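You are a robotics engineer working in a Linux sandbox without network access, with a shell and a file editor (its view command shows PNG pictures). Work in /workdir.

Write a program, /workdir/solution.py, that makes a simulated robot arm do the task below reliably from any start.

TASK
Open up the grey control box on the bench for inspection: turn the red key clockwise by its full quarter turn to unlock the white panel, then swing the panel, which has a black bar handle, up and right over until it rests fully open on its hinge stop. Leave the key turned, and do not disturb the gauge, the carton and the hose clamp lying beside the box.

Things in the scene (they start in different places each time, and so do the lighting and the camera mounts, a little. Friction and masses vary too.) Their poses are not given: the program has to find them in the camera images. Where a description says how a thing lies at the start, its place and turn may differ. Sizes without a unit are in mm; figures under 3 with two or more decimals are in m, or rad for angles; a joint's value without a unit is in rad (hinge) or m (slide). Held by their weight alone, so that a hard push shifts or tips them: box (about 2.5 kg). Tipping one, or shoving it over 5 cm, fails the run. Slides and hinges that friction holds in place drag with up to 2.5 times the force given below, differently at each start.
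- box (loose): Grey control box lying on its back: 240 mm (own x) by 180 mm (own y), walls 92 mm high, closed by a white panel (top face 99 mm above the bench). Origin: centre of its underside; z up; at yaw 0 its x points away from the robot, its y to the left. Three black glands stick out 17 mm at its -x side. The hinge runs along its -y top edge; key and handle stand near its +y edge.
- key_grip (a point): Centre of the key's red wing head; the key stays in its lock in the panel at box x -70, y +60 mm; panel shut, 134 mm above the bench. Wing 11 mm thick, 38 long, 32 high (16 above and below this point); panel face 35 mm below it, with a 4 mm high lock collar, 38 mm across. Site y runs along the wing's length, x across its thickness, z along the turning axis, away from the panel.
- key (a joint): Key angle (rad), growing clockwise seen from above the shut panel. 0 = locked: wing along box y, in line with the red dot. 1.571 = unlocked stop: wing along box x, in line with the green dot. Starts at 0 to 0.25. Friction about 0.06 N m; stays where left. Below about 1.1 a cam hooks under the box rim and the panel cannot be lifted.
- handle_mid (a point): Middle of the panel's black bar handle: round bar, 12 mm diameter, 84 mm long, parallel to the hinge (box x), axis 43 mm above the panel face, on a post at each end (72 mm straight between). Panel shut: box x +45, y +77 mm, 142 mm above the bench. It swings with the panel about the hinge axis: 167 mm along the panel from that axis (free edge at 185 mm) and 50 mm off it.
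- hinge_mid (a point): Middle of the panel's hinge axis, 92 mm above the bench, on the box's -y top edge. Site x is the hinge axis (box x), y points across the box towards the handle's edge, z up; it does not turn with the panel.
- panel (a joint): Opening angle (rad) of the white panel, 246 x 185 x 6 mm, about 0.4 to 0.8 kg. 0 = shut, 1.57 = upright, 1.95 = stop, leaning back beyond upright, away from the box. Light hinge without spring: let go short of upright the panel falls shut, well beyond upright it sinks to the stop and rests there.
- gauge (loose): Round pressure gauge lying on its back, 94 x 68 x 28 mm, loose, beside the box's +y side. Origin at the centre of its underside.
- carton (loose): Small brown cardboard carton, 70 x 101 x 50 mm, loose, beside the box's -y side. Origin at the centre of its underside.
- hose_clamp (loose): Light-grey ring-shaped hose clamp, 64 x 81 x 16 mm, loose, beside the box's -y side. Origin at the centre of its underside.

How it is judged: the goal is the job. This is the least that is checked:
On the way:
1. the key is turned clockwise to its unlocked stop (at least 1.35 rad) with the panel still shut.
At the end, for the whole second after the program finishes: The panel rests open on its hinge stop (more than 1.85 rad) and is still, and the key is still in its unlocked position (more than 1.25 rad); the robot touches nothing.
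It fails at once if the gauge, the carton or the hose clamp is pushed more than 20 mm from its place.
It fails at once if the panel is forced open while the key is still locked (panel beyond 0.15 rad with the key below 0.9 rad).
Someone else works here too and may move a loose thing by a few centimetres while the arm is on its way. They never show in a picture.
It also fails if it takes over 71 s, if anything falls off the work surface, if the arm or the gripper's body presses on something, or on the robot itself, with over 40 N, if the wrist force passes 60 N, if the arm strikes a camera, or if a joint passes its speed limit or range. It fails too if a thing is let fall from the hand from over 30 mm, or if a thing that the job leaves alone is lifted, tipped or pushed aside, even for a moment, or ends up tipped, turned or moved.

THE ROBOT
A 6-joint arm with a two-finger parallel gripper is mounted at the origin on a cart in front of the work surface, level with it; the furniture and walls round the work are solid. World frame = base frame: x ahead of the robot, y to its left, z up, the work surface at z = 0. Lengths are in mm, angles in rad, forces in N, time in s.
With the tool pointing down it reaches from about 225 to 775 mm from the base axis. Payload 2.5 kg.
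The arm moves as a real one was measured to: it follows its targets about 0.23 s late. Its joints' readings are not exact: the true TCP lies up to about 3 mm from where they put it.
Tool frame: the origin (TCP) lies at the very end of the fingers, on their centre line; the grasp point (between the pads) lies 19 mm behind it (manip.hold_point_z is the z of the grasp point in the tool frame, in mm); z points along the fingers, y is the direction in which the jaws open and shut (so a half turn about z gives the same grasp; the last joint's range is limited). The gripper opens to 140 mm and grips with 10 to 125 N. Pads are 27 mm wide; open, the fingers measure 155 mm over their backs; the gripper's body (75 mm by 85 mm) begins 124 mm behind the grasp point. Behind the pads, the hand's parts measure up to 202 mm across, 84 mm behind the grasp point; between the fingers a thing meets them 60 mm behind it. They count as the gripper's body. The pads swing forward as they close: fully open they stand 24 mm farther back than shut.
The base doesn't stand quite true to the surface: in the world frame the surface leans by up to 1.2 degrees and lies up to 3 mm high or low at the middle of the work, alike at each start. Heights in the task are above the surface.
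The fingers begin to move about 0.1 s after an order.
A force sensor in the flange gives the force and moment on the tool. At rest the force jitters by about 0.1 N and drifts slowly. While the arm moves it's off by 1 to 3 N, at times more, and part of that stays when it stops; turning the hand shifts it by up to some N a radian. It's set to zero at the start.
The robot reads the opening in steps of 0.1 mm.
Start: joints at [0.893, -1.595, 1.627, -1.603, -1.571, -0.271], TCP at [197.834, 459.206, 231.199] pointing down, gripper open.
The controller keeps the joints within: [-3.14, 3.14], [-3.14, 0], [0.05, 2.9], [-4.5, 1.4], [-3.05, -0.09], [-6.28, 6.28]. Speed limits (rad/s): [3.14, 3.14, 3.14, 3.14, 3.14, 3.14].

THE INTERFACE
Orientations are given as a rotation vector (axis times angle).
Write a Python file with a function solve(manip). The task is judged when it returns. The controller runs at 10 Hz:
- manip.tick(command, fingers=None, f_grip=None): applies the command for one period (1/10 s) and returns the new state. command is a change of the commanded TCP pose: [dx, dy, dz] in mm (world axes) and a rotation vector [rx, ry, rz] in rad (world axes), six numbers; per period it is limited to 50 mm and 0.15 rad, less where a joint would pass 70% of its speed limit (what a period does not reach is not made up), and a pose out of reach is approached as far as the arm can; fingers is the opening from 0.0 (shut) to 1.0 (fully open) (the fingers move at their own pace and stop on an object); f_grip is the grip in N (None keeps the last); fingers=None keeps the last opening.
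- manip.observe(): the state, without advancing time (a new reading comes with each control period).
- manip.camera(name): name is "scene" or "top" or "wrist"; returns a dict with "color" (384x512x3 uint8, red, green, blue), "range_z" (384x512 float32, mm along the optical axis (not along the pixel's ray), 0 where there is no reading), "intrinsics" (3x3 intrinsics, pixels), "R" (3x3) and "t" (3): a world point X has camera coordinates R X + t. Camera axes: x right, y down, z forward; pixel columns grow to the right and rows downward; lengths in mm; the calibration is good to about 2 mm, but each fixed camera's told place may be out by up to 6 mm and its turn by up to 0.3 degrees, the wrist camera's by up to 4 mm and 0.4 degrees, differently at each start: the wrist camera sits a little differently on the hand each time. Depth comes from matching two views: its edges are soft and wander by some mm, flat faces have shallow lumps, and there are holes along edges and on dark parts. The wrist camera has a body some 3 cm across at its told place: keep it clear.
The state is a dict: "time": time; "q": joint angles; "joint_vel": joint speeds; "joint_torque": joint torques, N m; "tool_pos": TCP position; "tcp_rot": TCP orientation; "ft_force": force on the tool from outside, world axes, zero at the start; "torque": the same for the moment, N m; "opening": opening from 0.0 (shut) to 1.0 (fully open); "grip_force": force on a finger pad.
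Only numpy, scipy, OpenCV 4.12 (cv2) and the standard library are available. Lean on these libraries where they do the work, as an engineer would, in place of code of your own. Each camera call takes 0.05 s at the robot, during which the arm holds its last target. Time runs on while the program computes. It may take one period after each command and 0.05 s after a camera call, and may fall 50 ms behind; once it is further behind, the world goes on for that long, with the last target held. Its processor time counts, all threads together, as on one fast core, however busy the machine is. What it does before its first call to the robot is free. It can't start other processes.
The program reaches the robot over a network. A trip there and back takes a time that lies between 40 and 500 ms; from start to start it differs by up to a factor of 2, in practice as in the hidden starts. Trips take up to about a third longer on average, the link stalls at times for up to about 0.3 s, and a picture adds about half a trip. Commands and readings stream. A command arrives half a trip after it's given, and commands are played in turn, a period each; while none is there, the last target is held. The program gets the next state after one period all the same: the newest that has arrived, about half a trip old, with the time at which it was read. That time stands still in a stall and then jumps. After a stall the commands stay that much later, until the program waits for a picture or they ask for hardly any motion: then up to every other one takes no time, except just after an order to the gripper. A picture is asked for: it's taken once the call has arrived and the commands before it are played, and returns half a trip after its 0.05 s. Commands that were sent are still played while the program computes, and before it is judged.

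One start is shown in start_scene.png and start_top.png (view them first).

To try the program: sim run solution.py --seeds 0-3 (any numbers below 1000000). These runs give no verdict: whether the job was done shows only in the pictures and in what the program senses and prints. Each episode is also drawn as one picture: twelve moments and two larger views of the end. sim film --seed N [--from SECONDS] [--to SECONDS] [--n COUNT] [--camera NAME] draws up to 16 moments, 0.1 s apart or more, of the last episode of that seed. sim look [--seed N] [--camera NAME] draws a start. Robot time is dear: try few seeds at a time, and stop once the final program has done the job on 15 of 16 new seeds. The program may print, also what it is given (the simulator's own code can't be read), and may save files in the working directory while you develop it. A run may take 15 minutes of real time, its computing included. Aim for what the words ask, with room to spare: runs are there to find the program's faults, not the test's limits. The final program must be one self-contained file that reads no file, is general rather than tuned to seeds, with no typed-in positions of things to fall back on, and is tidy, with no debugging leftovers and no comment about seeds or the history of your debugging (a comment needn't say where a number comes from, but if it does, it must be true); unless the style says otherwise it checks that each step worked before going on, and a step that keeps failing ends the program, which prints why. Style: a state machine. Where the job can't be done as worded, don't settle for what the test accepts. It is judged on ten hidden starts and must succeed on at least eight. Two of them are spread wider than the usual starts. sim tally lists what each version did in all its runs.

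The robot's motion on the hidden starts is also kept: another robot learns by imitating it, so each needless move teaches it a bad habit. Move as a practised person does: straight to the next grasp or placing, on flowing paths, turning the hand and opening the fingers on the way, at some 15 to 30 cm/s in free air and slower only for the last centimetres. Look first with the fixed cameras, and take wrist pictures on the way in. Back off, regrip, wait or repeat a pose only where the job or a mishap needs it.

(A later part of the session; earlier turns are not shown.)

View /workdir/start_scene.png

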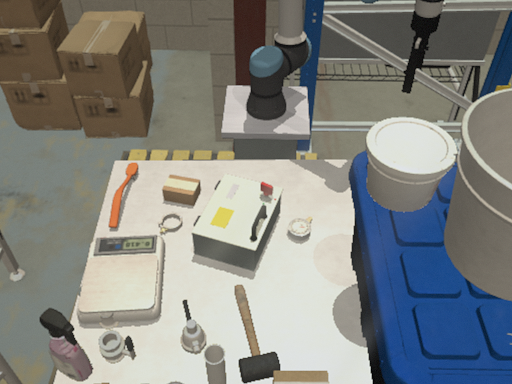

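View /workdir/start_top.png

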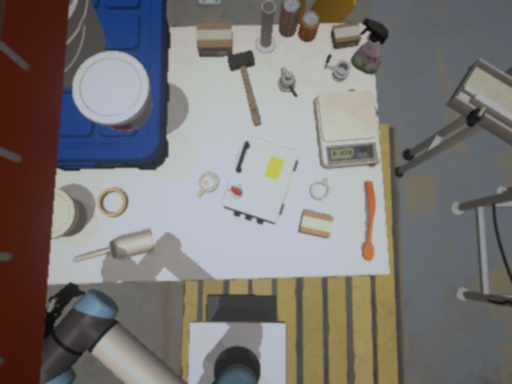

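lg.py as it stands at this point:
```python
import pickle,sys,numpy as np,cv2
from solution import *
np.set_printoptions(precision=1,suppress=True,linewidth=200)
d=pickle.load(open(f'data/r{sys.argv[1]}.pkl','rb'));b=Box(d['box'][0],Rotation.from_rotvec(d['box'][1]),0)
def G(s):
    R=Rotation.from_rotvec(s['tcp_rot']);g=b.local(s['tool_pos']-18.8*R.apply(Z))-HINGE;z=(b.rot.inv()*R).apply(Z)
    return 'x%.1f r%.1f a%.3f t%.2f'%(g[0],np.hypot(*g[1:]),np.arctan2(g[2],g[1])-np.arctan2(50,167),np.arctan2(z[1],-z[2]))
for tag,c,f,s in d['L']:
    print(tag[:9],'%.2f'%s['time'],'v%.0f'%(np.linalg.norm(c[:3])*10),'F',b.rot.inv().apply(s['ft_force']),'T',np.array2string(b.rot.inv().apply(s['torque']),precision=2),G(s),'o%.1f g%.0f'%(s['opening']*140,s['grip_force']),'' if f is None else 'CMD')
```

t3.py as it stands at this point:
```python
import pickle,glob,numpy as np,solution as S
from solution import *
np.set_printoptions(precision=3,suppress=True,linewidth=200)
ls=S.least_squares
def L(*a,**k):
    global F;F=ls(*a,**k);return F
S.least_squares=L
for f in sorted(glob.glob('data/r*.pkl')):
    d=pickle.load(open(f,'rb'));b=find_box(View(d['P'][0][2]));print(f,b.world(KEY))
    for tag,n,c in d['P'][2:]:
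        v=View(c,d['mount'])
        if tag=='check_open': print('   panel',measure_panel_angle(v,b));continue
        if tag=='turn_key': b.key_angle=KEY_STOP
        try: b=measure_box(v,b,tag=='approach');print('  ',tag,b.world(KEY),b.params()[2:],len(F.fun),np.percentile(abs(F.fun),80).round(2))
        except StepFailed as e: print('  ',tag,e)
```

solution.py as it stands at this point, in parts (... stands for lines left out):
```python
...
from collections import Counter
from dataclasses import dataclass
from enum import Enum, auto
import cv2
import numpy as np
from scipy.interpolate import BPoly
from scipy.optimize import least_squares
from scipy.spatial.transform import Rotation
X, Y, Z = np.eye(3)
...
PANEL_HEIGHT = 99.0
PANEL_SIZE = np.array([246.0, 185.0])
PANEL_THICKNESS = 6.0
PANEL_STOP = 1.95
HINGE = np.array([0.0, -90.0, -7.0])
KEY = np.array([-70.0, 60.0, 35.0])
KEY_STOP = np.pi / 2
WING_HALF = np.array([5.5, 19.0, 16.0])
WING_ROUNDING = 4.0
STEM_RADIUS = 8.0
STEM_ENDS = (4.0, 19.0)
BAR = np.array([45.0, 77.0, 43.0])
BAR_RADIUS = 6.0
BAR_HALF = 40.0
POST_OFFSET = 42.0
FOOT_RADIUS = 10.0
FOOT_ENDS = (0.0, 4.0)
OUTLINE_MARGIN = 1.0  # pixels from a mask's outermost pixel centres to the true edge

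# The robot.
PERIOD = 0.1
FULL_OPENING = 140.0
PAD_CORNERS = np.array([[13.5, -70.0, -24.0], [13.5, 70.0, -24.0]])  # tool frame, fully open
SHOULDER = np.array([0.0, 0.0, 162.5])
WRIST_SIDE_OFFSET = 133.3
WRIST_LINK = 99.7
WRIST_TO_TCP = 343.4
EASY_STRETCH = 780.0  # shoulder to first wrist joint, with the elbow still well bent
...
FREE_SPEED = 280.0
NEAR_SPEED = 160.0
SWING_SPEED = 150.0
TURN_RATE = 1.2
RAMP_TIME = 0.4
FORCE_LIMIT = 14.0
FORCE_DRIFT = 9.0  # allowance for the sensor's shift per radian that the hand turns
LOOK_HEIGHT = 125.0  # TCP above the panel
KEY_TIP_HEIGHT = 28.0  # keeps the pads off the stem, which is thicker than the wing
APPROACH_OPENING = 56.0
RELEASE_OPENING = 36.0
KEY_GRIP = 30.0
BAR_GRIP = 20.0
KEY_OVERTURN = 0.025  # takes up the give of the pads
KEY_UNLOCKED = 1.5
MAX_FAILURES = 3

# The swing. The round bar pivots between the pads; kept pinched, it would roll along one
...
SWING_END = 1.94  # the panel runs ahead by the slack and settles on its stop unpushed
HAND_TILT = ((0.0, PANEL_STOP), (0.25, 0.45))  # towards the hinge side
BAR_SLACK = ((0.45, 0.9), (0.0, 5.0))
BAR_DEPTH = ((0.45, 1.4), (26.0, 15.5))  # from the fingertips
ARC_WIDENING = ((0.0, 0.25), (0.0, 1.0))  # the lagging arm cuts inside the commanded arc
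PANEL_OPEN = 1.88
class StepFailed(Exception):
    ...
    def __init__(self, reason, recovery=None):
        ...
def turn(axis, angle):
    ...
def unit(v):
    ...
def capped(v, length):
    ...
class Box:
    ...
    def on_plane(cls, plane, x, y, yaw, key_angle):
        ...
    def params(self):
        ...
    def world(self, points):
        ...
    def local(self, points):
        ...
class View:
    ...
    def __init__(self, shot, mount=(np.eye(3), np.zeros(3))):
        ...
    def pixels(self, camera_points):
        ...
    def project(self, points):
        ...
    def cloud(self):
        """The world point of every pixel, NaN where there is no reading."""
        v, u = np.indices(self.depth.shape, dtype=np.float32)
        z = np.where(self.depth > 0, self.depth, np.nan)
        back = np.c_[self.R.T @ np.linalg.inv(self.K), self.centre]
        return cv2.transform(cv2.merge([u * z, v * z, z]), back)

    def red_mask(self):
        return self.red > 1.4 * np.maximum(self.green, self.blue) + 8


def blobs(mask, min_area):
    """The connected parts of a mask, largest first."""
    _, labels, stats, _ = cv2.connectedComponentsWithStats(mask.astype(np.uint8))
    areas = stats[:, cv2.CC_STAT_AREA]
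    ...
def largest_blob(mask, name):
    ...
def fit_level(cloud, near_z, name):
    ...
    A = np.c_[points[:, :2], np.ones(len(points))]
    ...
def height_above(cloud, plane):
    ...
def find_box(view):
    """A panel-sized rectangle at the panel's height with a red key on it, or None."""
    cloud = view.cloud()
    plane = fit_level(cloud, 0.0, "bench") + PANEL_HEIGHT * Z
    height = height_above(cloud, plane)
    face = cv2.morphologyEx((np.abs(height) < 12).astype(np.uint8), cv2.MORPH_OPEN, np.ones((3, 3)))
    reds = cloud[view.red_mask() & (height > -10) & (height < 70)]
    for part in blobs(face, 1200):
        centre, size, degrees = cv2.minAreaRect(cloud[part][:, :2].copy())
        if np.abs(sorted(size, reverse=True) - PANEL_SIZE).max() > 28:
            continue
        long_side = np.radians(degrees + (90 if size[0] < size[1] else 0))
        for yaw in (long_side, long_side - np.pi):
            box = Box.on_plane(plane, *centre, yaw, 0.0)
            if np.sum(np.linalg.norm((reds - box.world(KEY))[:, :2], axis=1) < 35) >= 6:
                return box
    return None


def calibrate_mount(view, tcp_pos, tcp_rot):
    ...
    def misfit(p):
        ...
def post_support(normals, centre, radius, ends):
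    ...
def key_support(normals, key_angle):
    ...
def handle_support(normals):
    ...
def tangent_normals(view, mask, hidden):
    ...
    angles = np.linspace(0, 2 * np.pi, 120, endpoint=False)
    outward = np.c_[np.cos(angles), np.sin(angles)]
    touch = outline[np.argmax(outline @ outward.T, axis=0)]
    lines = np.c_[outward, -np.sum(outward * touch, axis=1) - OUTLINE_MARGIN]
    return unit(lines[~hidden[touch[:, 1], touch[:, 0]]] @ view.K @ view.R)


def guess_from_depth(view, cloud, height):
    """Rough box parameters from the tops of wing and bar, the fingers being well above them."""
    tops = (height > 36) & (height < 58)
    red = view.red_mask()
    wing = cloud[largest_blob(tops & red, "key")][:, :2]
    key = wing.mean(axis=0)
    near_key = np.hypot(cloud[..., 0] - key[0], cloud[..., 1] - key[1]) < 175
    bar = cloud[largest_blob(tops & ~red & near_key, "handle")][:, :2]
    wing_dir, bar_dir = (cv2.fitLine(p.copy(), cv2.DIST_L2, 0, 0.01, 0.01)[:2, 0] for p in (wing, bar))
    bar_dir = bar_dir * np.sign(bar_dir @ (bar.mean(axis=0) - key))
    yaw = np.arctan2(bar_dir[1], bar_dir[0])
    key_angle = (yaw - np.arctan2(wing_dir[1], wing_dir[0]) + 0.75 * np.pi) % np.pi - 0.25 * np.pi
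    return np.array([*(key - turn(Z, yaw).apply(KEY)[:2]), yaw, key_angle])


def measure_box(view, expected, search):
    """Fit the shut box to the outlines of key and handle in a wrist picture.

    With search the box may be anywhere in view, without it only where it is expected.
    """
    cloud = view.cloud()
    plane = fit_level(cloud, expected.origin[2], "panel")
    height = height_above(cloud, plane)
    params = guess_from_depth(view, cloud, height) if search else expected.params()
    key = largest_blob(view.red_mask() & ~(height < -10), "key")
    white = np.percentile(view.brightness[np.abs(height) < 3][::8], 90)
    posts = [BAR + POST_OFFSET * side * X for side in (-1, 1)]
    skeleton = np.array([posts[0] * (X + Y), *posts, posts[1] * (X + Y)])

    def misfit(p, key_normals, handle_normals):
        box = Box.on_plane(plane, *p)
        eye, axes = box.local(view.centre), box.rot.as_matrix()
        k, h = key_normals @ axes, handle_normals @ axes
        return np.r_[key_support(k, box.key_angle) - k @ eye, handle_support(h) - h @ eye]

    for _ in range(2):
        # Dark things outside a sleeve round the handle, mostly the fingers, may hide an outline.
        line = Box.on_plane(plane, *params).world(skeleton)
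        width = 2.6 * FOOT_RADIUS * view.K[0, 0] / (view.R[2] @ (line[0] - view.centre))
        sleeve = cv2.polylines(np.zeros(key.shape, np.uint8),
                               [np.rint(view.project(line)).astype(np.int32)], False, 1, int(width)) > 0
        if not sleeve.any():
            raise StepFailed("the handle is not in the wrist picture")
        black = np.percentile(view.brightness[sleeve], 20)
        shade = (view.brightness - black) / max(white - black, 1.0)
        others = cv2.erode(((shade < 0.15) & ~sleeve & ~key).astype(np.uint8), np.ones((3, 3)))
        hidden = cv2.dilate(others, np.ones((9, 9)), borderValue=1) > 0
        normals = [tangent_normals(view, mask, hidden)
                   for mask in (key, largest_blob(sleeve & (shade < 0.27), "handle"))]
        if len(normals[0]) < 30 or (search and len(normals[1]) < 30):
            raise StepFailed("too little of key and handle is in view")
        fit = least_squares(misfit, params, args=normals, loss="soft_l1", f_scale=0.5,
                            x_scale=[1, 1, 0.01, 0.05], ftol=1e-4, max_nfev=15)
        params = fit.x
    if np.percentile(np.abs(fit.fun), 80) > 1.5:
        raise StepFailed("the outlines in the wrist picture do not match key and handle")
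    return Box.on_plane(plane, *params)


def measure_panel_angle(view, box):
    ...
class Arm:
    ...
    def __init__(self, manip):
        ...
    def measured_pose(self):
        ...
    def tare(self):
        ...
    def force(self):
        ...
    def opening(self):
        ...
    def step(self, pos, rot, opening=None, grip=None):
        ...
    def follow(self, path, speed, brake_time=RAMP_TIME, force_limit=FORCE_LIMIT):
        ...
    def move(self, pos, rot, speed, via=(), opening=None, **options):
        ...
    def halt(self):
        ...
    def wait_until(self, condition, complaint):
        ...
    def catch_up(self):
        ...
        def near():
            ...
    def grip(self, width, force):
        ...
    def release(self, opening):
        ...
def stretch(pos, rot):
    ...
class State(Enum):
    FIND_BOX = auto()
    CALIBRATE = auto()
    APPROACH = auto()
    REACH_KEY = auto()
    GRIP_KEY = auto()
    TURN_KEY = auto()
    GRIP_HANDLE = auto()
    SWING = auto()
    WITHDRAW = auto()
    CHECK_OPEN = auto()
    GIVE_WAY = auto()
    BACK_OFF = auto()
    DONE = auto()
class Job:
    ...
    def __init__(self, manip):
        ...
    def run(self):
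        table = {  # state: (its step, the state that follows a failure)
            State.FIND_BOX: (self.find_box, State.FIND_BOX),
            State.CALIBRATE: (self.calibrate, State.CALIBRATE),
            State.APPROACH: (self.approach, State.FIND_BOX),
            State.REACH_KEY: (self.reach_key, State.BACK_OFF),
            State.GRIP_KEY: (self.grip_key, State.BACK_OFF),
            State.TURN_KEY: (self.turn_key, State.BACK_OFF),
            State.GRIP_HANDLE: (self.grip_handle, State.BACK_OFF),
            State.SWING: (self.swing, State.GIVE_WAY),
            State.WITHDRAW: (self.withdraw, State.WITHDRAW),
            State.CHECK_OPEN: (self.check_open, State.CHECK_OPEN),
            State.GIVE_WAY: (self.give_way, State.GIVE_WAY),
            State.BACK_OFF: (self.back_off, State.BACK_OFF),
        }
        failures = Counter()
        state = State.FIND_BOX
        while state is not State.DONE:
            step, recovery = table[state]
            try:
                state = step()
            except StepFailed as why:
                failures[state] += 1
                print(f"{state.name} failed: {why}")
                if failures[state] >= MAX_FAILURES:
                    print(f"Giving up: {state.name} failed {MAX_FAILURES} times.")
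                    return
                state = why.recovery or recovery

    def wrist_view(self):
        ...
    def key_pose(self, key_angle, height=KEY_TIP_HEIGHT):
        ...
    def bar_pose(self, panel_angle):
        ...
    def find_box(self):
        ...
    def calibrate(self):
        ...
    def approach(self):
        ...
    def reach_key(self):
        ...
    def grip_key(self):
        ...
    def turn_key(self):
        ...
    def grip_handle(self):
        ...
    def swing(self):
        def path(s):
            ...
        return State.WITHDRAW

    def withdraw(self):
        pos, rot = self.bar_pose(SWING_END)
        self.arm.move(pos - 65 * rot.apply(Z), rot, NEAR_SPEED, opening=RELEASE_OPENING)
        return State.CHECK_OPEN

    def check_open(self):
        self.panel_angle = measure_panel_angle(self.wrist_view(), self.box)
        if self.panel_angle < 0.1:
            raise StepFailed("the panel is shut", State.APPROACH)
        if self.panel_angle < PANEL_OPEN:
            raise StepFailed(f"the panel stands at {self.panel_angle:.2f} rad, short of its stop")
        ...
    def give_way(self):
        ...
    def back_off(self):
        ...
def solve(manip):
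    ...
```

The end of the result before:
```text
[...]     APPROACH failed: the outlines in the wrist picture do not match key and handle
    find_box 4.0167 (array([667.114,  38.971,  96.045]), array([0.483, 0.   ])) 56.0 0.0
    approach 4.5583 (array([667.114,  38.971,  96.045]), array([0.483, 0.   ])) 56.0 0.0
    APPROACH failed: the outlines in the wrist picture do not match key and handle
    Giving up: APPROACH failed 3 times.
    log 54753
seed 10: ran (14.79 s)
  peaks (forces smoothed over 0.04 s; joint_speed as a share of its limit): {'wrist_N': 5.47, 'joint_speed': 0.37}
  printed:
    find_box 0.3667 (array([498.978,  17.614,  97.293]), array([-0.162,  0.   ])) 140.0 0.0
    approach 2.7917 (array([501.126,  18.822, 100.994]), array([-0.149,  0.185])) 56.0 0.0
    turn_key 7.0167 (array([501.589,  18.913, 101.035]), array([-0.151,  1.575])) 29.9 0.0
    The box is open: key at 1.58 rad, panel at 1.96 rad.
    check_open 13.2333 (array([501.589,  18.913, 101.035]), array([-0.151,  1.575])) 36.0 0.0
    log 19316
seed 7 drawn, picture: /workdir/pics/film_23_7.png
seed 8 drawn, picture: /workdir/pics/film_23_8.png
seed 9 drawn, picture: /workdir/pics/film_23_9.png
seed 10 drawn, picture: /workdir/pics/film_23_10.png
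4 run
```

```bash
cd /workdir; python3 lg.py 23543 | tail -88 | head -80; python3 - <<'E'
s=open('solution.py').read()
open('sdbg.py','w').write(s.replace("    if np.percentile(np.abs(fit.fun), 80)","    DBG.append((shade,hidden,key,sleeve,fit,len(normals[0]),plane))\n    if np.percentile(np.abs(fit.fun), 80)")+"\nDBG=[]\n")
import pickle
from sdbg import *
np.set_printoptions(precision=3,suppress=True,linewidth=200)
d=pickle.load(open('data/r54753.pkl','rb'));b=find_box(View(d['P'][0][2]));ims=[];print(d['mount'])
for tag,n,c in d['P'][2:]:
    if n!='wrist':continue
    try: measure_box(View(c,d['mount']),b,True)
    except StepFailed: pass
    g,h,key,sl,fit,nk,pl=DBG[-1];print(pl,fit.x,fit.fun[:nk:5].round(1),fit.fun[nk::5].round(1))
    im=cv2.applyColorMap(np.clip(g*255,0,255).astype('u1'),cv2.COLORMAP_TURBO);im[h]=0;im[key]=(255,0,255);im[(g<.27)&sl]=255;ims.append(np.vstack([c['color'][:,:,::-1],im]))
cv2.imwrite('a.png',np.hstack(ims))
E
```

View /workdir/a.png

```text
reach_key 3.42 v130 F [0.9 0.3 1.1] T [0.04 0.   0.02] x-70.2 r186.4 a0.367 t0.00 o56.0 g0 
reach_key 3.52 v101 F [ 0.9  0.9 -1. ] T [0.03 0.01 0.02] x-70.1 r178.9 a0.308 t0.00 o56.0 g0 
reach_key 3.62 v72 F [0.4 0.6 0.6] T [ 0.03  0.01 -0.  ] x-70.2 r172.2 a0.245 t0.00 o56.0 g0 
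reach_key 3.73 v43 F [ 1.2 -0.2  1. ] T [0.03 0.02 0.02] x-70.4 r167.0 a0.186 t0.00 o56.0 g0 
reach_key 3.83 v15 F [ 1.7 -0.2 -0.9] T [0.04 0.01 0.01] x-70.5 r163.2 a0.135 t0.00 o56.0 g0 
grip_key 4.07 v0 F [ 0.3  0.4 -0.2] T [0.04 0.02 0.  ] x-70.8 r159.1 a0.069 t0.00 o56.0 g0 CMD
grip_key 4.17 v0 F [ 0.6 -0.1 -0.4] T [0.04 0.01 0.01] x-70.8 r158.7 a0.060 t0.00 o48.1 g0 
grip_key 4.27 v0 F [ 0.7  0.3 -0.3] T [0.03 0.02 0.  ] x-70.8 r158.5 a0.057 t0.00 o23.2 g0 
grip_key 4.37 v0 F [-4.   1.6  7.3] T [0.46 1.55 0.01] x-70.9 r158.6 a0.056 t0.00 o9.7 g31 
turn_key 4.47 v0 F [-4.5  1.4  9.7] T [0.49 1.78 0.01] x-70.8 r158.6 a0.056 t0.00 o9.7 g31 
turn_key 4.57 v0 F [-4.6  1.4 10.3] T [0.48 1.86 0.12] x-70.8 r158.6 a0.056 t0.00 o9.7 g31 
turn_key 4.67 v0 F [-5.   1.9 11.2] T [0.47 1.94 0.13] x-70.9 r158.6 a0.056 t0.00 o9.7 g31 
turn_key 4.77 v0 F [-5.5  1.9 10.6] T [0.49 2.06 0.13] x-70.9 r158.6 a0.056 t0.00 o9.7 g31 
turn_key 4.87 v0 F [-5.8  2.  12.4] T [0.5  2.24 0.14] x-70.9 r158.6 a0.056 t0.00 o9.7 g31 
turn_key 4.97 v0 F [-8.5  1.7 12.7] T [0.54 2.49 0.12] x-70.9 r158.6 a0.056 t0.00 o9.7 g32 
turn_key 5.07 v0 F [-9.7  2.6 12.4] T [0.59 2.78 0.11] x-71.0 r158.6 a0.056 t0.00 o9.7 g32 
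turn_key 5.17 v0 F [-7.9  3.  11.7] T [0.72 2.35 0.11] x-70.9 r158.6 a0.055 t0.00 o9.7 g32 
turn_key 5.27 v0 F [-9.3  5.2 11.2] T [0.85 2.33 0.09] x-70.9 r158.7 a0.055 t0.00 o9.7 g32 
turn_key 5.37 v0 F [-9.8  5.  11. ] T [0.98 2.32 0.08] x-71.0 r158.7 a0.055 t0.00 o9.7 g32 
turn_key 5.47 v0 F [-9.2  6.9 11.1] T [1.12 2.29 0.07] x-70.9 r158.8 a0.055 t0.00 o9.7 g32 
turn_key 5.57 v0 F [-10.2   8.2  11.7] T [1.26 2.25 0.05] x-70.9 r158.8 a0.055 t0.00 o9.7 g32 
turn_key 5.67 v0 F [-10.8   7.8  10.4] T [1.41 2.2  0.07] x-70.9 r158.8 a0.055 t0.00 o9.7 g32 
turn_key 5.77 v0 F [-9.6 10.1 10.9] T [1.54 2.14 0.06] x-70.9 r159.0 a0.055 t0.00 o9.7 g32 
turn_key 5.87 v0 F [-9.9 11.  11.7] T [1.66 2.09 0.07] x-70.9 r158.9 a0.055 t0.00 o9.7 g32 
turn_key 5.97 v0 F [-8.8 10.9 11.3] T [1.76 2.01 0.06] x-70.9 r159.0 a0.055 t0.00 o9.7 g32 
turn_key 6.07 v0 F [-9.7 11.7 10.9] T [1.83 1.95 0.06] x-70.9 r159.0 a0.055 t0.00 o9.7 g32 
turn_key 6.17 v0 F [-8.3 13.2 11.1] T [1.87 1.91 0.05] x-70.9 r159.0 a0.054 t0.00 o9.7 g32 
turn_key 6.27 v0 F [-9.1 13.5 11.1] T [1.89 1.89 0.05] x-70.9 r159.0 a0.054 t0.00 o9.7 g32 
turn_key 6.37 v0 F [-8.6 14.1 11. ] T [1.92 1.88 0.05] x-70.9 r159.0 a0.054 t0.00 o9.7 g32 CMD
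turn_key 6.47 v0 F [-3.7  8.2  0.2] T [ 0.04  0.05 -0.09] x-70.9 r158.7 a0.054 t0.00 o17.6 g0 
grip_hand 6.71 v20 F [-3.2  7.7  0. ] T [ 0.03  0.02 -0.08] x-70.8 r158.3 a0.054 t0.00 o56.0 g0 
grip_hand 6.81 v59 F [-3.7  7.5 -0.2] T [ 0.04  0.03 -0.07] x-70.6 r158.4 a0.053 t0.00 o56.0 g0 
grip_hand 6.91 v99 F [-3.5  8.   0.1] T [ 0.04  0.05 -0.08] x-69.2 r158.6 a0.052 t0.00 o56.0 g0 
grip_hand 7.01 v138 F [-4.   8.8  0.4] T [ 0.03  0.08 -0.08] x-65.3 r159.2 a0.049 t0.01 o56.0 g0 
grip_hand 7.11 v158 F [-3.9  8.3  0.5] T [ 0.    0.08 -0.07] x-58.4 r160.2 a0.043 t0.03 o56.0 g0 
grip_hand 7.21 v158 F [-5.4  7.9  0.1] T [-0.05  0.06 -0.07] x-48.2 r161.6 a0.035 t0.05 o56.0 g0 
grip_hand 7.31 v158 F [-3.   8.5 -0.7] T [-0.11  0.04 -0.07] x-35.4 r163.4 a0.024 t0.08 o56.0 g0 
grip_hand 7.41 v142 F [-5.9  6.5 -0.6] T [-0.16  0.03 -0.06] x-21.2 r165.3 a0.012 t0.11 o56.0 g0 
grip_hand 7.51 v111 F [-3.1  8.1  2.3] T [-0.24  0.01 -0.08] x-6.5 r167.4 a0.000 t0.14 o56.0 g0 
grip_hand 7.61 v79 F [-3.6  8.9  0.2] T [-0.3  -0.02 -0.08] x7.6 r169.2 a-0.011 t0.17 o56.0 g0 
grip_hand 7.71 v47 F [-4.8  8.4  0.1] T [-0.36 -0.03 -0.07] x19.9 r170.8 a-0.021 t0.20 o56.0 g0 
grip_hand 7.81 v16 F [-2.6  7.6  1.5] T [-0.4  -0.04 -0.07] x29.8 r172.1 a-0.029 t0.22 o56.0 g0 
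grip_hand 7.91 v0 F [-2.9  6.8 -0.1] T [-0.43 -0.04 -0.08] x36.8 r173.0 a-0.035 t0.23 o56.0 g0 
grip_hand 8.01 v0 F [-3.7  7.4  1.1] T [-0.44 -0.04 -0.08] x41.0 r173.6 a-0.038 t0.24 o56.0 g0 
grip_hand 8.11 v0 F [-4.4  7.   0.8] T [-0.45 -0.01 -0.06] x43.2 r173.9 a-0.040 t0.25 o56.0 g0 CMD
grip_hand 8.21 v0 F [-4.   6.2  0.3] T [-0.46 -0.01 -0.06] x44.2 r174.0 a-0.041 t0.25 o48.1 g0 
grip_hand 8.31 v0 F [-3.7  6.9  0.1] T [-0.45 -0.   -0.06] x44.7 r174.1 a-0.041 t0.25 o23.2 g0 
grip_hand 8.41 v0 F [-5.4  8.7  2.8] T [0.26 0.5  0.04] x44.8 r174.4 a-0.041 t0.25 o10.9 g20 
swing 8.51 v18 F [-6.3  8.5  3.5] T [0.22 0.71 0.1 ] x44.8 r174.5 a-0.041 t0.25 o10.9 g20 
swing 8.61 v54 F [-4.3  9.7 -1.8] T [ 0.14  0.11 -0.06] x44.8 r174.5 a-0.040 t0.25 o10.9 g20 
swing 8.71 v90 F [-2.6 10.3 -4.3] T [ 0.12 -0.29 -0.16] x44.7 r174.4 a-0.035 t0.25 o10.9 g20 
swing 8.81 v126 F [-2.4 11.3 -4.6] T [ 0.2  -0.27 -0.17] x44.8 r174.3 a-0.015 t0.25 o10.9 g20 
swing 8.91 v144 F [-2.2 11.  -5.7] T [ 0.26 -0.09 -0.11] x44.8 r174.1 a0.022 t0.26 o10.9 g20 
swing 9.01 v144 F [-3.8 10.5 -5.1] T [ 0.35  0.2  -0.04] x44.8 r173.7 a0.076 t0.26 o10.9 g20 
swing 9.11 v143 F [-4.3  9.1 -4.1] T [ 0.2   0.38 -0.01] x44.9 r173.1 a0.145 t0.27 o10.9 g19 
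swing 9.21 v144 F [-5.8 10.8 -5.2] T [ 0.26  0.43 -0.  ] x45.1 r172.5 a0.222 t0.28 o10.9 g19 CMD
swing 9.31 v144 F [-4.7 11.  -3.2] T [ 0.3   0.42 -0.02] x45.2 r171.9 a0.303 t0.29 o10.9 g19 CMD
swing 9.41 v144 F [-3.7 12.2 -2.3] T [ 0.67  0.16 -0.04] x45.4 r171.5 a0.386 t0.29 o12.2 g2 CMD
swing 9.51 v144 F [-5.6 13.4 -0.6] T [ 0.71  0.2  -0.04] x45.5 r171.1 a0.470 t0.30 o13.0 g2 CMD
swing 9.61 v144 F [-4.3 11.5  0.5] T [ 0.68  0.22 -0.03] x45.6 r170.8 a0.554 t0.31 o13.9 g2 CMD
swing 9.71 v144 F [-5.2 10.7  1. ] T [0.65 0.31 0.  ] x45.5 r170.6 a0.638 t0.32 o14.8 g2 CMD
swing 9.81 v144 F [-4.6 10.7  1.3] T [0.62 0.54 0.09] x45.5 r170.6 a0.723 t0.33 o15.6 g2 CMD
swing 9.91 v144 F [-6.8 11.4  2.1] T [0.84 0.86 0.22] x45.4 r170.8 a0.807 t0.33 o15.9 g2 CMD
swing 10.01 v144 F [-7.3 11.6  2.3] T [0.86 1.11 0.31] x45.4 r171.2 a0.891 t0.34 o15.9 g2 CMD
swing 10.11 v144 F [-8.4 11.1  2. ] T [0.62 1.17 0.37] x45.3 r171.8 a0.975 t0.35 o15.9 g2 CMD
swing 10.21 v144 F [-6.7  9.6  0.3] T [0.22 0.85 0.26] x45.4 r172.5 a1.060 t0.36 o15.9 g1 CMD
swing 10.31 v144 F [-4.7 10.3  0.6] T [-0.08  0.53  0.12] x45.5 r173.3 a1.144 t0.37 o15.9 g1 CMD
swing 10.41 v144 F [-4.7 10.4  0.2] T [-0.23  0.32  0.05] x45.5 r174.3 a1.227 t0.37 o15.9 g1 CMD
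swing 10.51 v144 F [-4.9  8.6 -0.1] T [-0.32  0.28  0.05] x45.6 r175.2 a1.310 t0.38 o15.9 g1 CMD
swing 10.61 v144 F [-4.4  9.5  2.1] T [-0.35  0.36  0.07] x45.6 r176.1 a1.392 t0.39 o15.9 g1 CMD
swing 10.71 v135 F [-3.9  7.3  1.9] T [-0.44  0.16 -0.  ] x45.6 r176.7 a1.474 t0.40 o15.9 g0 CMD
swing 10.81 v117 F [-4.1  6.7  0.8] T [-0.63  0.04 -0.05] x45.7 r177.1 a1.555 t0.41 o15.9 g0 CMD
swing 10.91 v99 F [-4.6  6.2 -0.2] T [-0.79 -0.   -0.07] x45.6 r177.3 a1.633 t0.42 o15.9 g0 CMD
swing 11.01 v81 F [-3.3  7.8 -0. ] T [-0.82 -0.   -0.08] x45.5 r177.7 a1.705 t0.42 o15.9 g0 CMD
swing 11.11 v63 F [-3.8  6.9 -1.2] T [-1.04  0.01 -0.07] x45.4 r177.9 a1.768 t0.43 o15.9 g0 CMD
swing 11.21 v45 F [-4.8  6.2 -0.8] T [-1.14  0.03 -0.07] x45.4 r178.2 a1.822 t0.44 o15.9 g0 CMD
swing 11.31 v27 F [-4.1  6.4 -0. ] T [-1.19  0.03 -0.07] x45.3 r178.4 a1.866 t0.44 o15.9 g1 CMD
swing 11.41 v9 F [-3.4  6.2 -1.5] T [-1.24  0.02 -0.06] x45.2 r178.6 a1.900 t0.44 o15.9 g1 CMD
swing 11.51 v0 F [-3.2  5.8 -1.1] T [-1.27  0.03 -0.06] x45.2 r178.8 a1.924 t0.45 o15.9 g1 
withdraw 11.61 v16 F [-3.1  5.8 -1.1] T [-1.28  0.02 -0.06] x45.2 r178.9 a1.938 t0.45 o15.9 g1 CMD
(array([[ 1.,  0.,  0.],
       [-0.,  1.,  0.],
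       [-0., -0.,  1.]]), array([ 1.452,  1.161, -2.185]))
[ 0.004 -0.019 99.916] [676.344  37.628   0.492   0.214] [-0.9  0.2  0.7  1.   1.1  1.1  1.1  1.5  1.5  1.5  1.1  0.9  2.4  2.2  2.4  3.5  4.3  4.6  4.7  4.6  3.8  2.9  1.7  0.6] [ 0.8  0.5  0.4  0.7  0.2 -0.7  0.6  0.3  0.4  0.5  0.1  0.1  0.2 -0.1 -0.  -0.  -0.4 -0.1  1.4  0.6  0.7 -0.   0.2  0.4]
[  0.002  -0.019 100.798] [675.071  37.594   0.486   0.146] [0.9 0.4 0.8 1.  1.1 1.2 1.  1.  0.9 0.9 0.6 0.4 0.4 4.2 3.5 4.  4.3 4.5 4.6 4.  3.2 2.3 1.5 0.8] [ 0.4  0.3  0.4  0.5  0.4 -0.  -0.5  0.3  0.3  0.4  0.4  0.4  0.2  0.4  0.3  0.4 -0.  -0.2 -0.3  0.5  0.4  0.2  0.2  0.2]
[  0.002  -0.019 100.821] [675.627  37.455   0.488   0.181] [0.6 0.1 0.6 0.8 1.  1.2 1.1 1.2 1.2 1.3 0.8 0.4 0.4 4.8 3.2 3.7 4.1 4.5 4.8 3.9 3.3 2.4 1.5 0.4] [ 0.6  0.5  0.7  0.9  0.6 -0.1  0.3  0.4  0.1  0.4  0.4  0.3  0.2  0.2  0.3  0.4 -0.3 -0.3  0.9  0.5  0.5  0.2  0.3  0.3]
```

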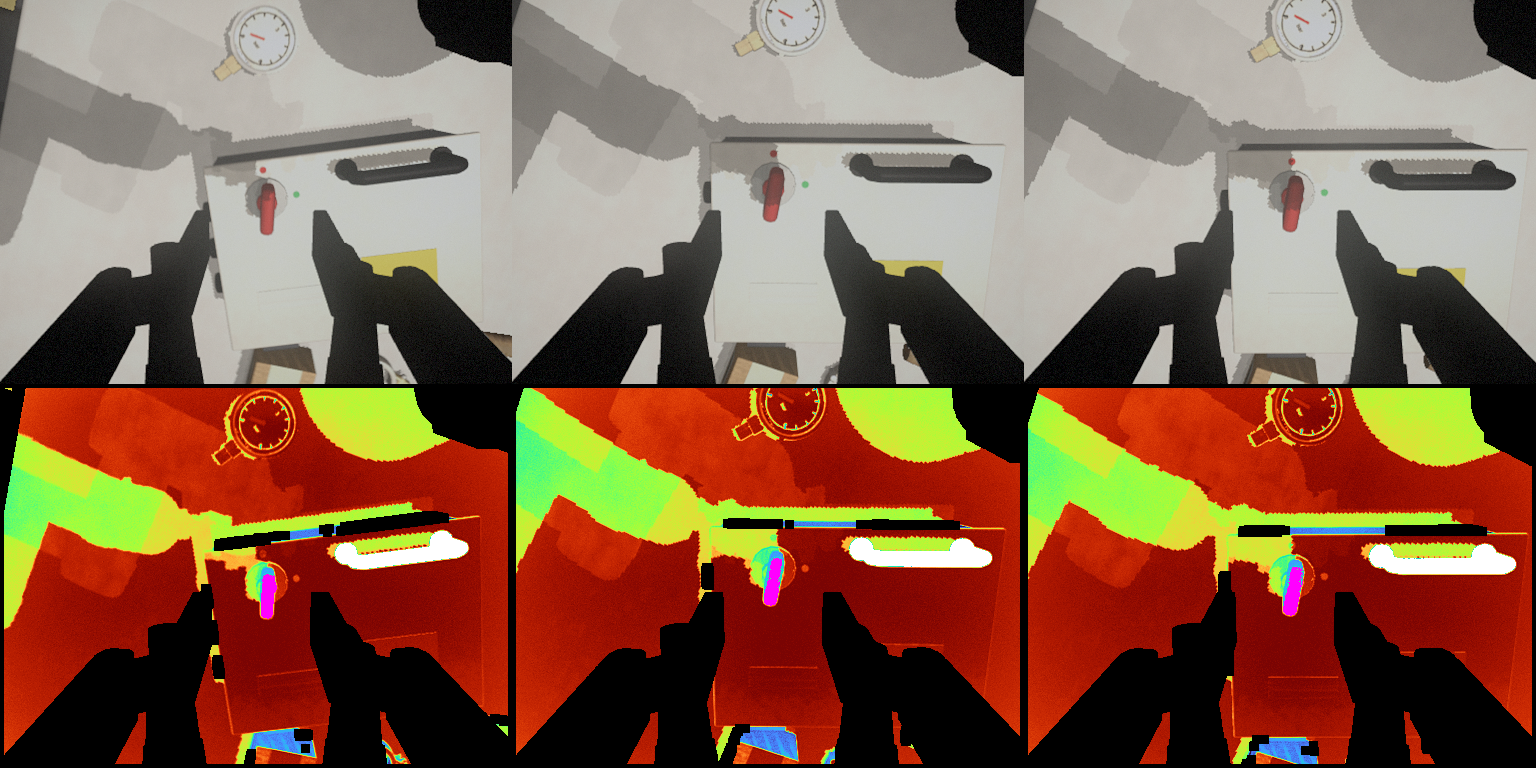

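```bash
cd /workdir; python3 - <<'E'
s=open('solution.py').read()
def rep(a,b):
    global s
    assert s.count(a)==1,a
    s=s.replace(a,b)
rep('''    def red_mask(self):
        return self.red > 1.4 * np.maximum(self.green, self.blue) + 8
''','''    def redness(self, neutral):
        """Excess of red, balanced on neutral pixels: nil for yellow, and not drowned by glare."""
        r, g, b = (c * (200 / max(np.median(c[neutral][::8]), 1)) for c in (self.red, self.green, self.blue))
        return r - g - np.abs(g - b)
''')
rep("reds = cloud[view.red_mask() & (height > -10) & (height < 70)]","red = view.redness(np.abs(height + PANEL_HEIGHT) < 5) > MIN_REDNESS\n    reds = cloud[red & (height > -10) & (height < 70)]")
rep("def guess_from_depth(view, cloud, height):","def guess_from_depth(cloud, height, red):")
rep("    red = view.red_mask()\n","")
rep('''    params = guess_from_depth(view, cloud, height) if search else expected.params()
    key = largest_blob(view.red_mask() & ~(height < -10), "key")
    white = np.percentile(view.brightness[np.abs(height) < 3][::8], 90)
''','''    face = np.abs(height) < 3
    white = np.percentile(view.brightness[face][::8], 90)
    redness = np.where(height < -10, 0, view.redness(face))
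    key = largest_blob(redness > MIN_REDNESS, "key")
    key = largest_blob(redness > 0.35 * np.median(redness[key]), "key")
    params = guess_from_depth(cloud, height, key) if search else expected.params()
''')
rep("OUTLINE_MARGIN = 1.0  # pixels from a mask's outermost pixel centres to the true edge\n","\n# The pictures.\nMIN_REDNESS = 22.0\nOUTLINE_MARGIN = 0.9  # pixels from a mask's outermost pixel centres to the true edge\n")
rep("KEY_GRIP = 30.0","KEY_GRIP = 25.0")
open('solution.py','w').write(s)
E
cat > t5.py <<'E'
import pickle,glob,numpy as np,solution as S
from solution import *
np.set_printoptions(precision=3,suppress=True,linewidth=200)
ls=S.least_squares
def L(*a,**k):
    global F;F=ls(*a,**k);return F
S.least_squares=L
rng=np.random.default_rng(0)
fs={'raw':lambda c:c,'haze':lambda c:c*.6+80,'dim':lambda c:c*.5,'over':lambda c:c*1.4,'warm':lambda c:c*[1.1,.95,.8],'cool':lambda c:c*[.82,.95,1.1],'noise':lambda c:c+rng.normal(0,4,c.shape)}
for f in sorted(glob.glob('data/r*.pkl')):
    d=pickle.load(open(f,'rb'));ref=None;out=[]
    for name,g in fs.items():
        M=lambda c:{**c,'color':np.clip(g(c['color'].astype(float)),0,255).astype('u1')}
        try:
            b=find_box(View(M(d['P'][0][2])));assert b is not None
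            m=calibrate_mount(View(M(d['P'][1][2])),np.array([197.82,459.2,231.19]),Rotation.from_rotvec([2.62434,1.72693,0]));r=[];q=0
            for tag,n,c in d['P'][2:]:
                if tag=='check_open' or n!='wrist':continue
                if tag=='turn_key': b.key_angle=KEY_STOP
                b=measure_box(View(M(c),m),b,tag=='approach');r.append([*b.world(KEY)[:2],*b.params()[2:]]);q=max(q,np.percentile(abs(F.fun),80))
            r=np.array(r)
            if ref is None: ref=r;print(f,r.ravel())
            e=abs(r-ref).max(0);out.append('%s %.1f/%.3f/%.3f/%.1f'%(name,e[:2].max(),e[2],e[3],q))
        except (StepFailed,AssertionError) as e: out.append(name+' FAIL '+str(e))
    print('    ',*out,sep='  ')
E
python3 t5.py
```

```text
data/r14521.pkl [573.243  92.075   0.208   0.111 573.304  92.463   0.205   0.103 573.752  92.529   0.204   1.571]
      raw 0.0/0.000/0.000/0.5  haze 0.1/0.000/0.004/0.5  dim 0.0/0.000/0.002/0.5  over 0.3/0.002/0.004/0.6  warm 0.0/0.000/0.001/0.5  cool 0.1/0.001/0.001/0.5  noise 0.1/0.000/0.005/0.5
data/r19316.pkl [440.824  89.251  -0.149   0.185 440.995  89.37   -0.152   0.189 441.253  89.446  -0.151   1.575]
      raw 0.0/0.000/0.000/0.4  haze 0.1/0.001/0.006/0.4  dim 0.0/0.000/0.001/0.4  over 0.1/0.001/0.001/0.5  warm 0.0/0.000/0.000/0.4  cool 0.0/0.000/0.000/0.4  noise 0.1/0.000/0.004/0.4
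data/r23543.pkl [425.381  -1.375  -0.131   0.165 424.82   -0.322  -0.134   0.153 426.318  -0.509  -0.141   1.577]
      raw 0.0/0.000/0.000/0.6  haze 0.1/0.002/0.007/0.6  dim 0.0/0.001/0.001/0.6  over 0.1/0.002/0.009/0.7  warm 0.0/0.001/0.003/0.6  cool 0.0/0.001/0.003/0.6  noise 0.2/0.002/0.007/0.7
data/r32961.pkl [498.415 111.482  -0.266   0.195 498.238 112.166  -0.269   0.19  498.685 112.164  -0.273   1.576]
      raw 0.0/0.000/0.000/0.4  haze 0.1/0.001/0.007/0.4  dim 0.2/0.001/0.007/0.4  over 0.1/0.002/0.003/0.5  warm 0.1/0.002/0.003/0.4  cool 0.1/0.001/0.003/0.4  noise 0.2/0.001/0.010/0.5
data/r54753.pkl [585.941  58.187   0.49    0.191 584.902  59.413   0.479   0.183 585.137  59.209   0.479   0.177]
      raw 0.0/0.000/0.000/1.1  haze 0.0/0.000/0.012/1.0  dim 0.0/0.000/0.002/1.0  over 0.2/0.003/0.009/1.1  warm 0.1/0.000/0.014/0.9  cool 0.8/0.007/0.024/0.6  noise 0.1/0.001/0.010/1.0
data/r58443.pkl [445.353  16.9    -0.238   0.141 446.099  16.986  -0.24    0.14  446.065  17.141  -0.243   1.567]
      raw 0.0/0.000/0.000/0.5  haze 0.0/0.000/0.000/0.5  dim 0.0/0.000/0.000/0.5  over 0.0/0.000/0.002/0.5  warm 0.0/0.001/0.001/0.5  cool 0.0/0.000/0.002/0.4  noise 0.0/0.000/0.004/0.4
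data/r81346.pkl [431.133  56.858  -0.309   0.236]
      raw 0.0/0.000/0.000/0.4  haze 0.0/0.000/0.000/0.4  dim 0.0/0.000/0.005/0.4  over 0.0/0.000/0.000/0.4  warm 0.0/0.000/0.005/0.4  cool 0.0/0.000/0.000/0.4  noise 0.1/0.001/0.017/0.4
data/r90600.pkl [509.937  36.789  -0.131   0.131]
      raw 0.0/0.000/0.000/0.3  haze 0.1/0.000/0.003/0.3  dim 0.0/0.000/0.003/0.3  over 0.1/0.000/0.001/0.4  warm 0.0/0.000/0.000/0.3  cool 0.0/0.000/0.000/0.3  noise 0.1/0.001/0.001/0.4
data/r91776.pkl [463.571  74.458   0.046   0.051]
      raw 0.0/0.000/0.000/0.7  haze 0.0/0.000/0.003/0.6  dim 0.0/0.000/0.000/0.7  over 0.0/0.000/0.000/0.7  warm 0.3/0.002/0.003/0.6  cool 0.0/0.000/0.002/0.7  noise 0.1/0.001/0.009/0.6
data/r99624.pkl [426.955  60.26    0.048   0.166]
      raw 0.0/0.000/0.000/0.7  haze 0.0/0.000/0.001/0.7  dim 0.0/0.000/0.000/0.7  over 0.1/0.001/0.003/0.7  warm 0.0/0.000/0.001/0.7  cool 0.0/0.000/0.000/0.7  noise 0.1/0.000/0.005/0.6
```

```bash
cd /workdir; sed -i 's/redness > 0.35 \* np.median(redness\[key\])/redness > 0.25 * np.median(redness[key])/; s/80) > 1.5:/80) > 2.0:/; s/OUTLINE_MARGIN = 0.9/OUTLINE_MARGIN = 0.8/' solution.py; python3 t5.py | grep -v ^data
cat > faults.py <<'E'

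done=set()
def hook(j,n):
    global KEY_OVERTURN,BAR_SLACK,BAR_DEPTH
    first=n not in done; done.add(n)
    if n=='approach' and first: j.box.origin=j.box.origin+[28,25,0]      # box moved before the wrist look
    if n=='reach_key' and first: j.box.origin=j.box.origin+[-8,20,0]    # box moved after it
    if n=='turn_key': KEY_OVERTURN=-0.3 if first else 0.025             # key left short
    if n=='swing' and first:                                            # false alarm in mid swing
        m=j.manip;t=m.tick;k=[0]
        def tick(*a):
            r=dict(t(*a));k[0]+=1
            if k[0]==15: r['ft_force']=r['ft_force']+[0,10,20]
            return r
        m.tick=tick
E
cat solution.py wrap.py > dev.py && sim run dev.py --seeds 9; cat solution.py wrap.py faults.py > dev2.py && sim run dev2.py --seeds 3
```

```text
      raw 0.0/0.000/0.000/0.6  haze 0.1/0.001/0.007/0.6  dim 0.1/0.001/0.004/0.5  over 0.4/0.002/0.006/0.5  warm 0.0/0.001/0.004/0.6  cool 0.1/0.001/0.003/0.6  noise 0.1/0.001/0.010/0.5
      raw 0.0/0.000/0.000/0.5  haze 0.1/0.001/0.007/0.5  dim 0.0/0.000/0.001/0.5  over 0.1/0.001/0.001/0.6  warm 0.0/0.000/0.001/0.5  cool 0.0/0.000/0.001/0.5  noise 0.1/0.001/0.007/0.5
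      raw 0.0/0.000/0.000/0.7  haze 0.2/0.002/0.012/0.7  dim 0.0/0.001/0.001/0.7  over 0.0/0.000/0.010/0.7  warm 0.0/0.001/0.003/0.7  cool 0.0/0.001/0.001/0.7  noise 0.2/0.002/0.015/0.7
      raw 0.0/0.000/0.000/0.5  haze 0.1/0.001/0.001/0.5  dim 0.0/0.000/0.000/0.5  over 0.1/0.001/0.008/0.5  warm 0.0/0.002/0.005/0.5  cool 0.0/0.001/0.004/0.5  noise 0.1/0.001/0.006/0.6
      raw 0.0/0.000/0.000/0.5  haze 0.0/0.000/0.008/0.5  dim 0.1/0.001/0.003/0.6  over 0.4/0.002/0.009/0.6  warm 0.1/0.001/0.006/0.6  cool 0.0/0.001/0.001/0.5  noise 0.2/0.002/0.013/0.6
      raw 0.0/0.000/0.000/0.5  haze 0.1/0.001/0.005/0.5  dim 0.0/0.000/0.001/0.5  over 0.1/0.001/0.005/0.5  warm 0.0/0.001/0.002/0.5  cool 0.0/0.000/0.002/0.5  noise 0.1/0.001/0.006/0.5
      raw 0.0/0.000/0.000/0.4  haze 0.1/0.001/0.006/0.4  dim 0.1/0.001/0.002/0.4  over 0.1/0.001/0.006/0.4  warm 0.1/0.001/0.002/0.4  cool 0.0/0.000/0.000/0.4  noise 0.2/0.001/0.003/0.6
      raw 0.0/0.000/0.000/0.4  haze 0.0/0.000/0.000/0.4  dim 0.0/0.000/0.000/0.4  over 0.0/0.000/0.001/0.4  warm 0.0/0.000/0.000/0.4  cool 0.0/0.000/0.000/0.4  noise 0.0/0.000/0.000/0.4
      raw 0.0/0.000/0.000/0.6  haze 0.0/0.000/0.004/0.6  dim 0.1/0.000/0.010/0.6  over 0.1/0.001/0.011/0.7  warm 0.3/0.002/0.000/0.7  cool 0.0/0.000/0.010/0.6  noise 0.0/0.000/0.001/0.7
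      raw 0.0/0.000/0.000/0.8  haze 0.0/0.000/0.003/0.7  dim 0.0/0.000/0.001/0.8  over 0.1/0.001/0.001/0.8  warm 0.0/0.000/0.000/0.8  cool 0.0/0.000/0.000/0.8  noise 0.1/0.000/0.007/0.8
seed 9: ran (14.42 s)
  peaks (forces smoothed over 0.04 s; joint_speed as a share of its limit): {'wrist_N': 10.67, 'joint_speed': 0.37}
  printed:
    find_box 0.25 (array([679.739,  36.442, 108.888]), array([0.492, 0.   ])) 140.0 0.0
    approach 2.925 (array([675.759,  37.644, 101.729]), array([0.484, 0.181])) 56.0 0.0
    turn_key 6.9083 (array([675.59 ,  37.323, 102.194]), array([0.476, 1.576])) 17.6 0.0
    The box is open: key at 1.58 rad, panel at 1.96 rad.
    check_open 12.95 (array([675.59 ,  37.323, 102.194]), array([0.476, 1.576])) 36.0 0.45
    log 54753
seed 9 drawn, picture: /workdir/pics/film_24_9.png
1 run
seed 3: ran (42.79 s)
  peaks (forces smoothed over 0.04 s; joint_speed as a share of its limit): {'wrist_N': 6.63, 'joint_speed': 0.35}
  printed:
    find_box 0.375 (array([498.954,  -5.28 , 100.502]), array([0.043, 0.   ])) 140.0 0.0
    approach 2.8 (array([500.15 ,   3.013, 103.783]), array([0.049, 0.154])) 56.0 0.0
    REACH_KEY failed: the key is 21 mm from the middle of the fingers
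    back_off 5.4167 (array([492.15 ,  23.013, 103.783]), array([0.049, 0.154])) 56.0 0.0
    approach 6.0333 (array([499.865,   3.044, 103.624]), array([0.047, 0.159])) 56.0 0.0
    turn_key 10.0667 (array([500.314,   2.37 , 102.981]), array([0.037, 1.253])) 29.9 0.0
    TURN_KEY failed: the key stands at 1.25 rad, short of its stop
    back_off 11.2667 (array([500.314,   2.37 , 102.981]), array([0.037, 1.253])) 56.0 0.0
    approach 11.8833 (array([499.221,   1.786, 103.346]), array([0.027, 1.239])) 56.0 0.0
    turn_key 15.2167 (array([499.609,   2.081, 102.982]), array([0.023, 1.572])) 30.0 0.0
    SWING failed: the hand met a force of 23 N
    give_way 19.4167 (array([500.064,   2.717, 102.464]), array([0.023, 1.572])) 15.9 0.0
    check_open 22.7333 (array([500.064,   2.717, 102.464]), array([0.023, 1.572])) 36.0 0.0
    CHECK_OPEN failed: the panel is shut
    approach 24.4417 (array([499.456, -16.68 , 103.688]), array([-0.068,  1.563])) 56.0 0.0
    check_open 31.975 (array([499.456, -16.68 , 103.688]), array([-0.068,  1.563])) 36.0 0.0
    CHECK_OPEN failed: the panel is shut
    approach 33.6833 (array([498.258, -35.165, 104.049]), array([-0.156,  1.56 ])) 56.0 0.0
    check_open 41.225 (array([498.258, -35.165, 104.049]), array([-0.156,  1.56 ])) 36.0 0.0
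    CHECK_OPEN failed: the panel is shut
    Giving up: CHECK_OPEN failed 3 times.
    log 99624
seed 3 drawn, picture: /workdir/pics/film_25_3.png
1 run
```

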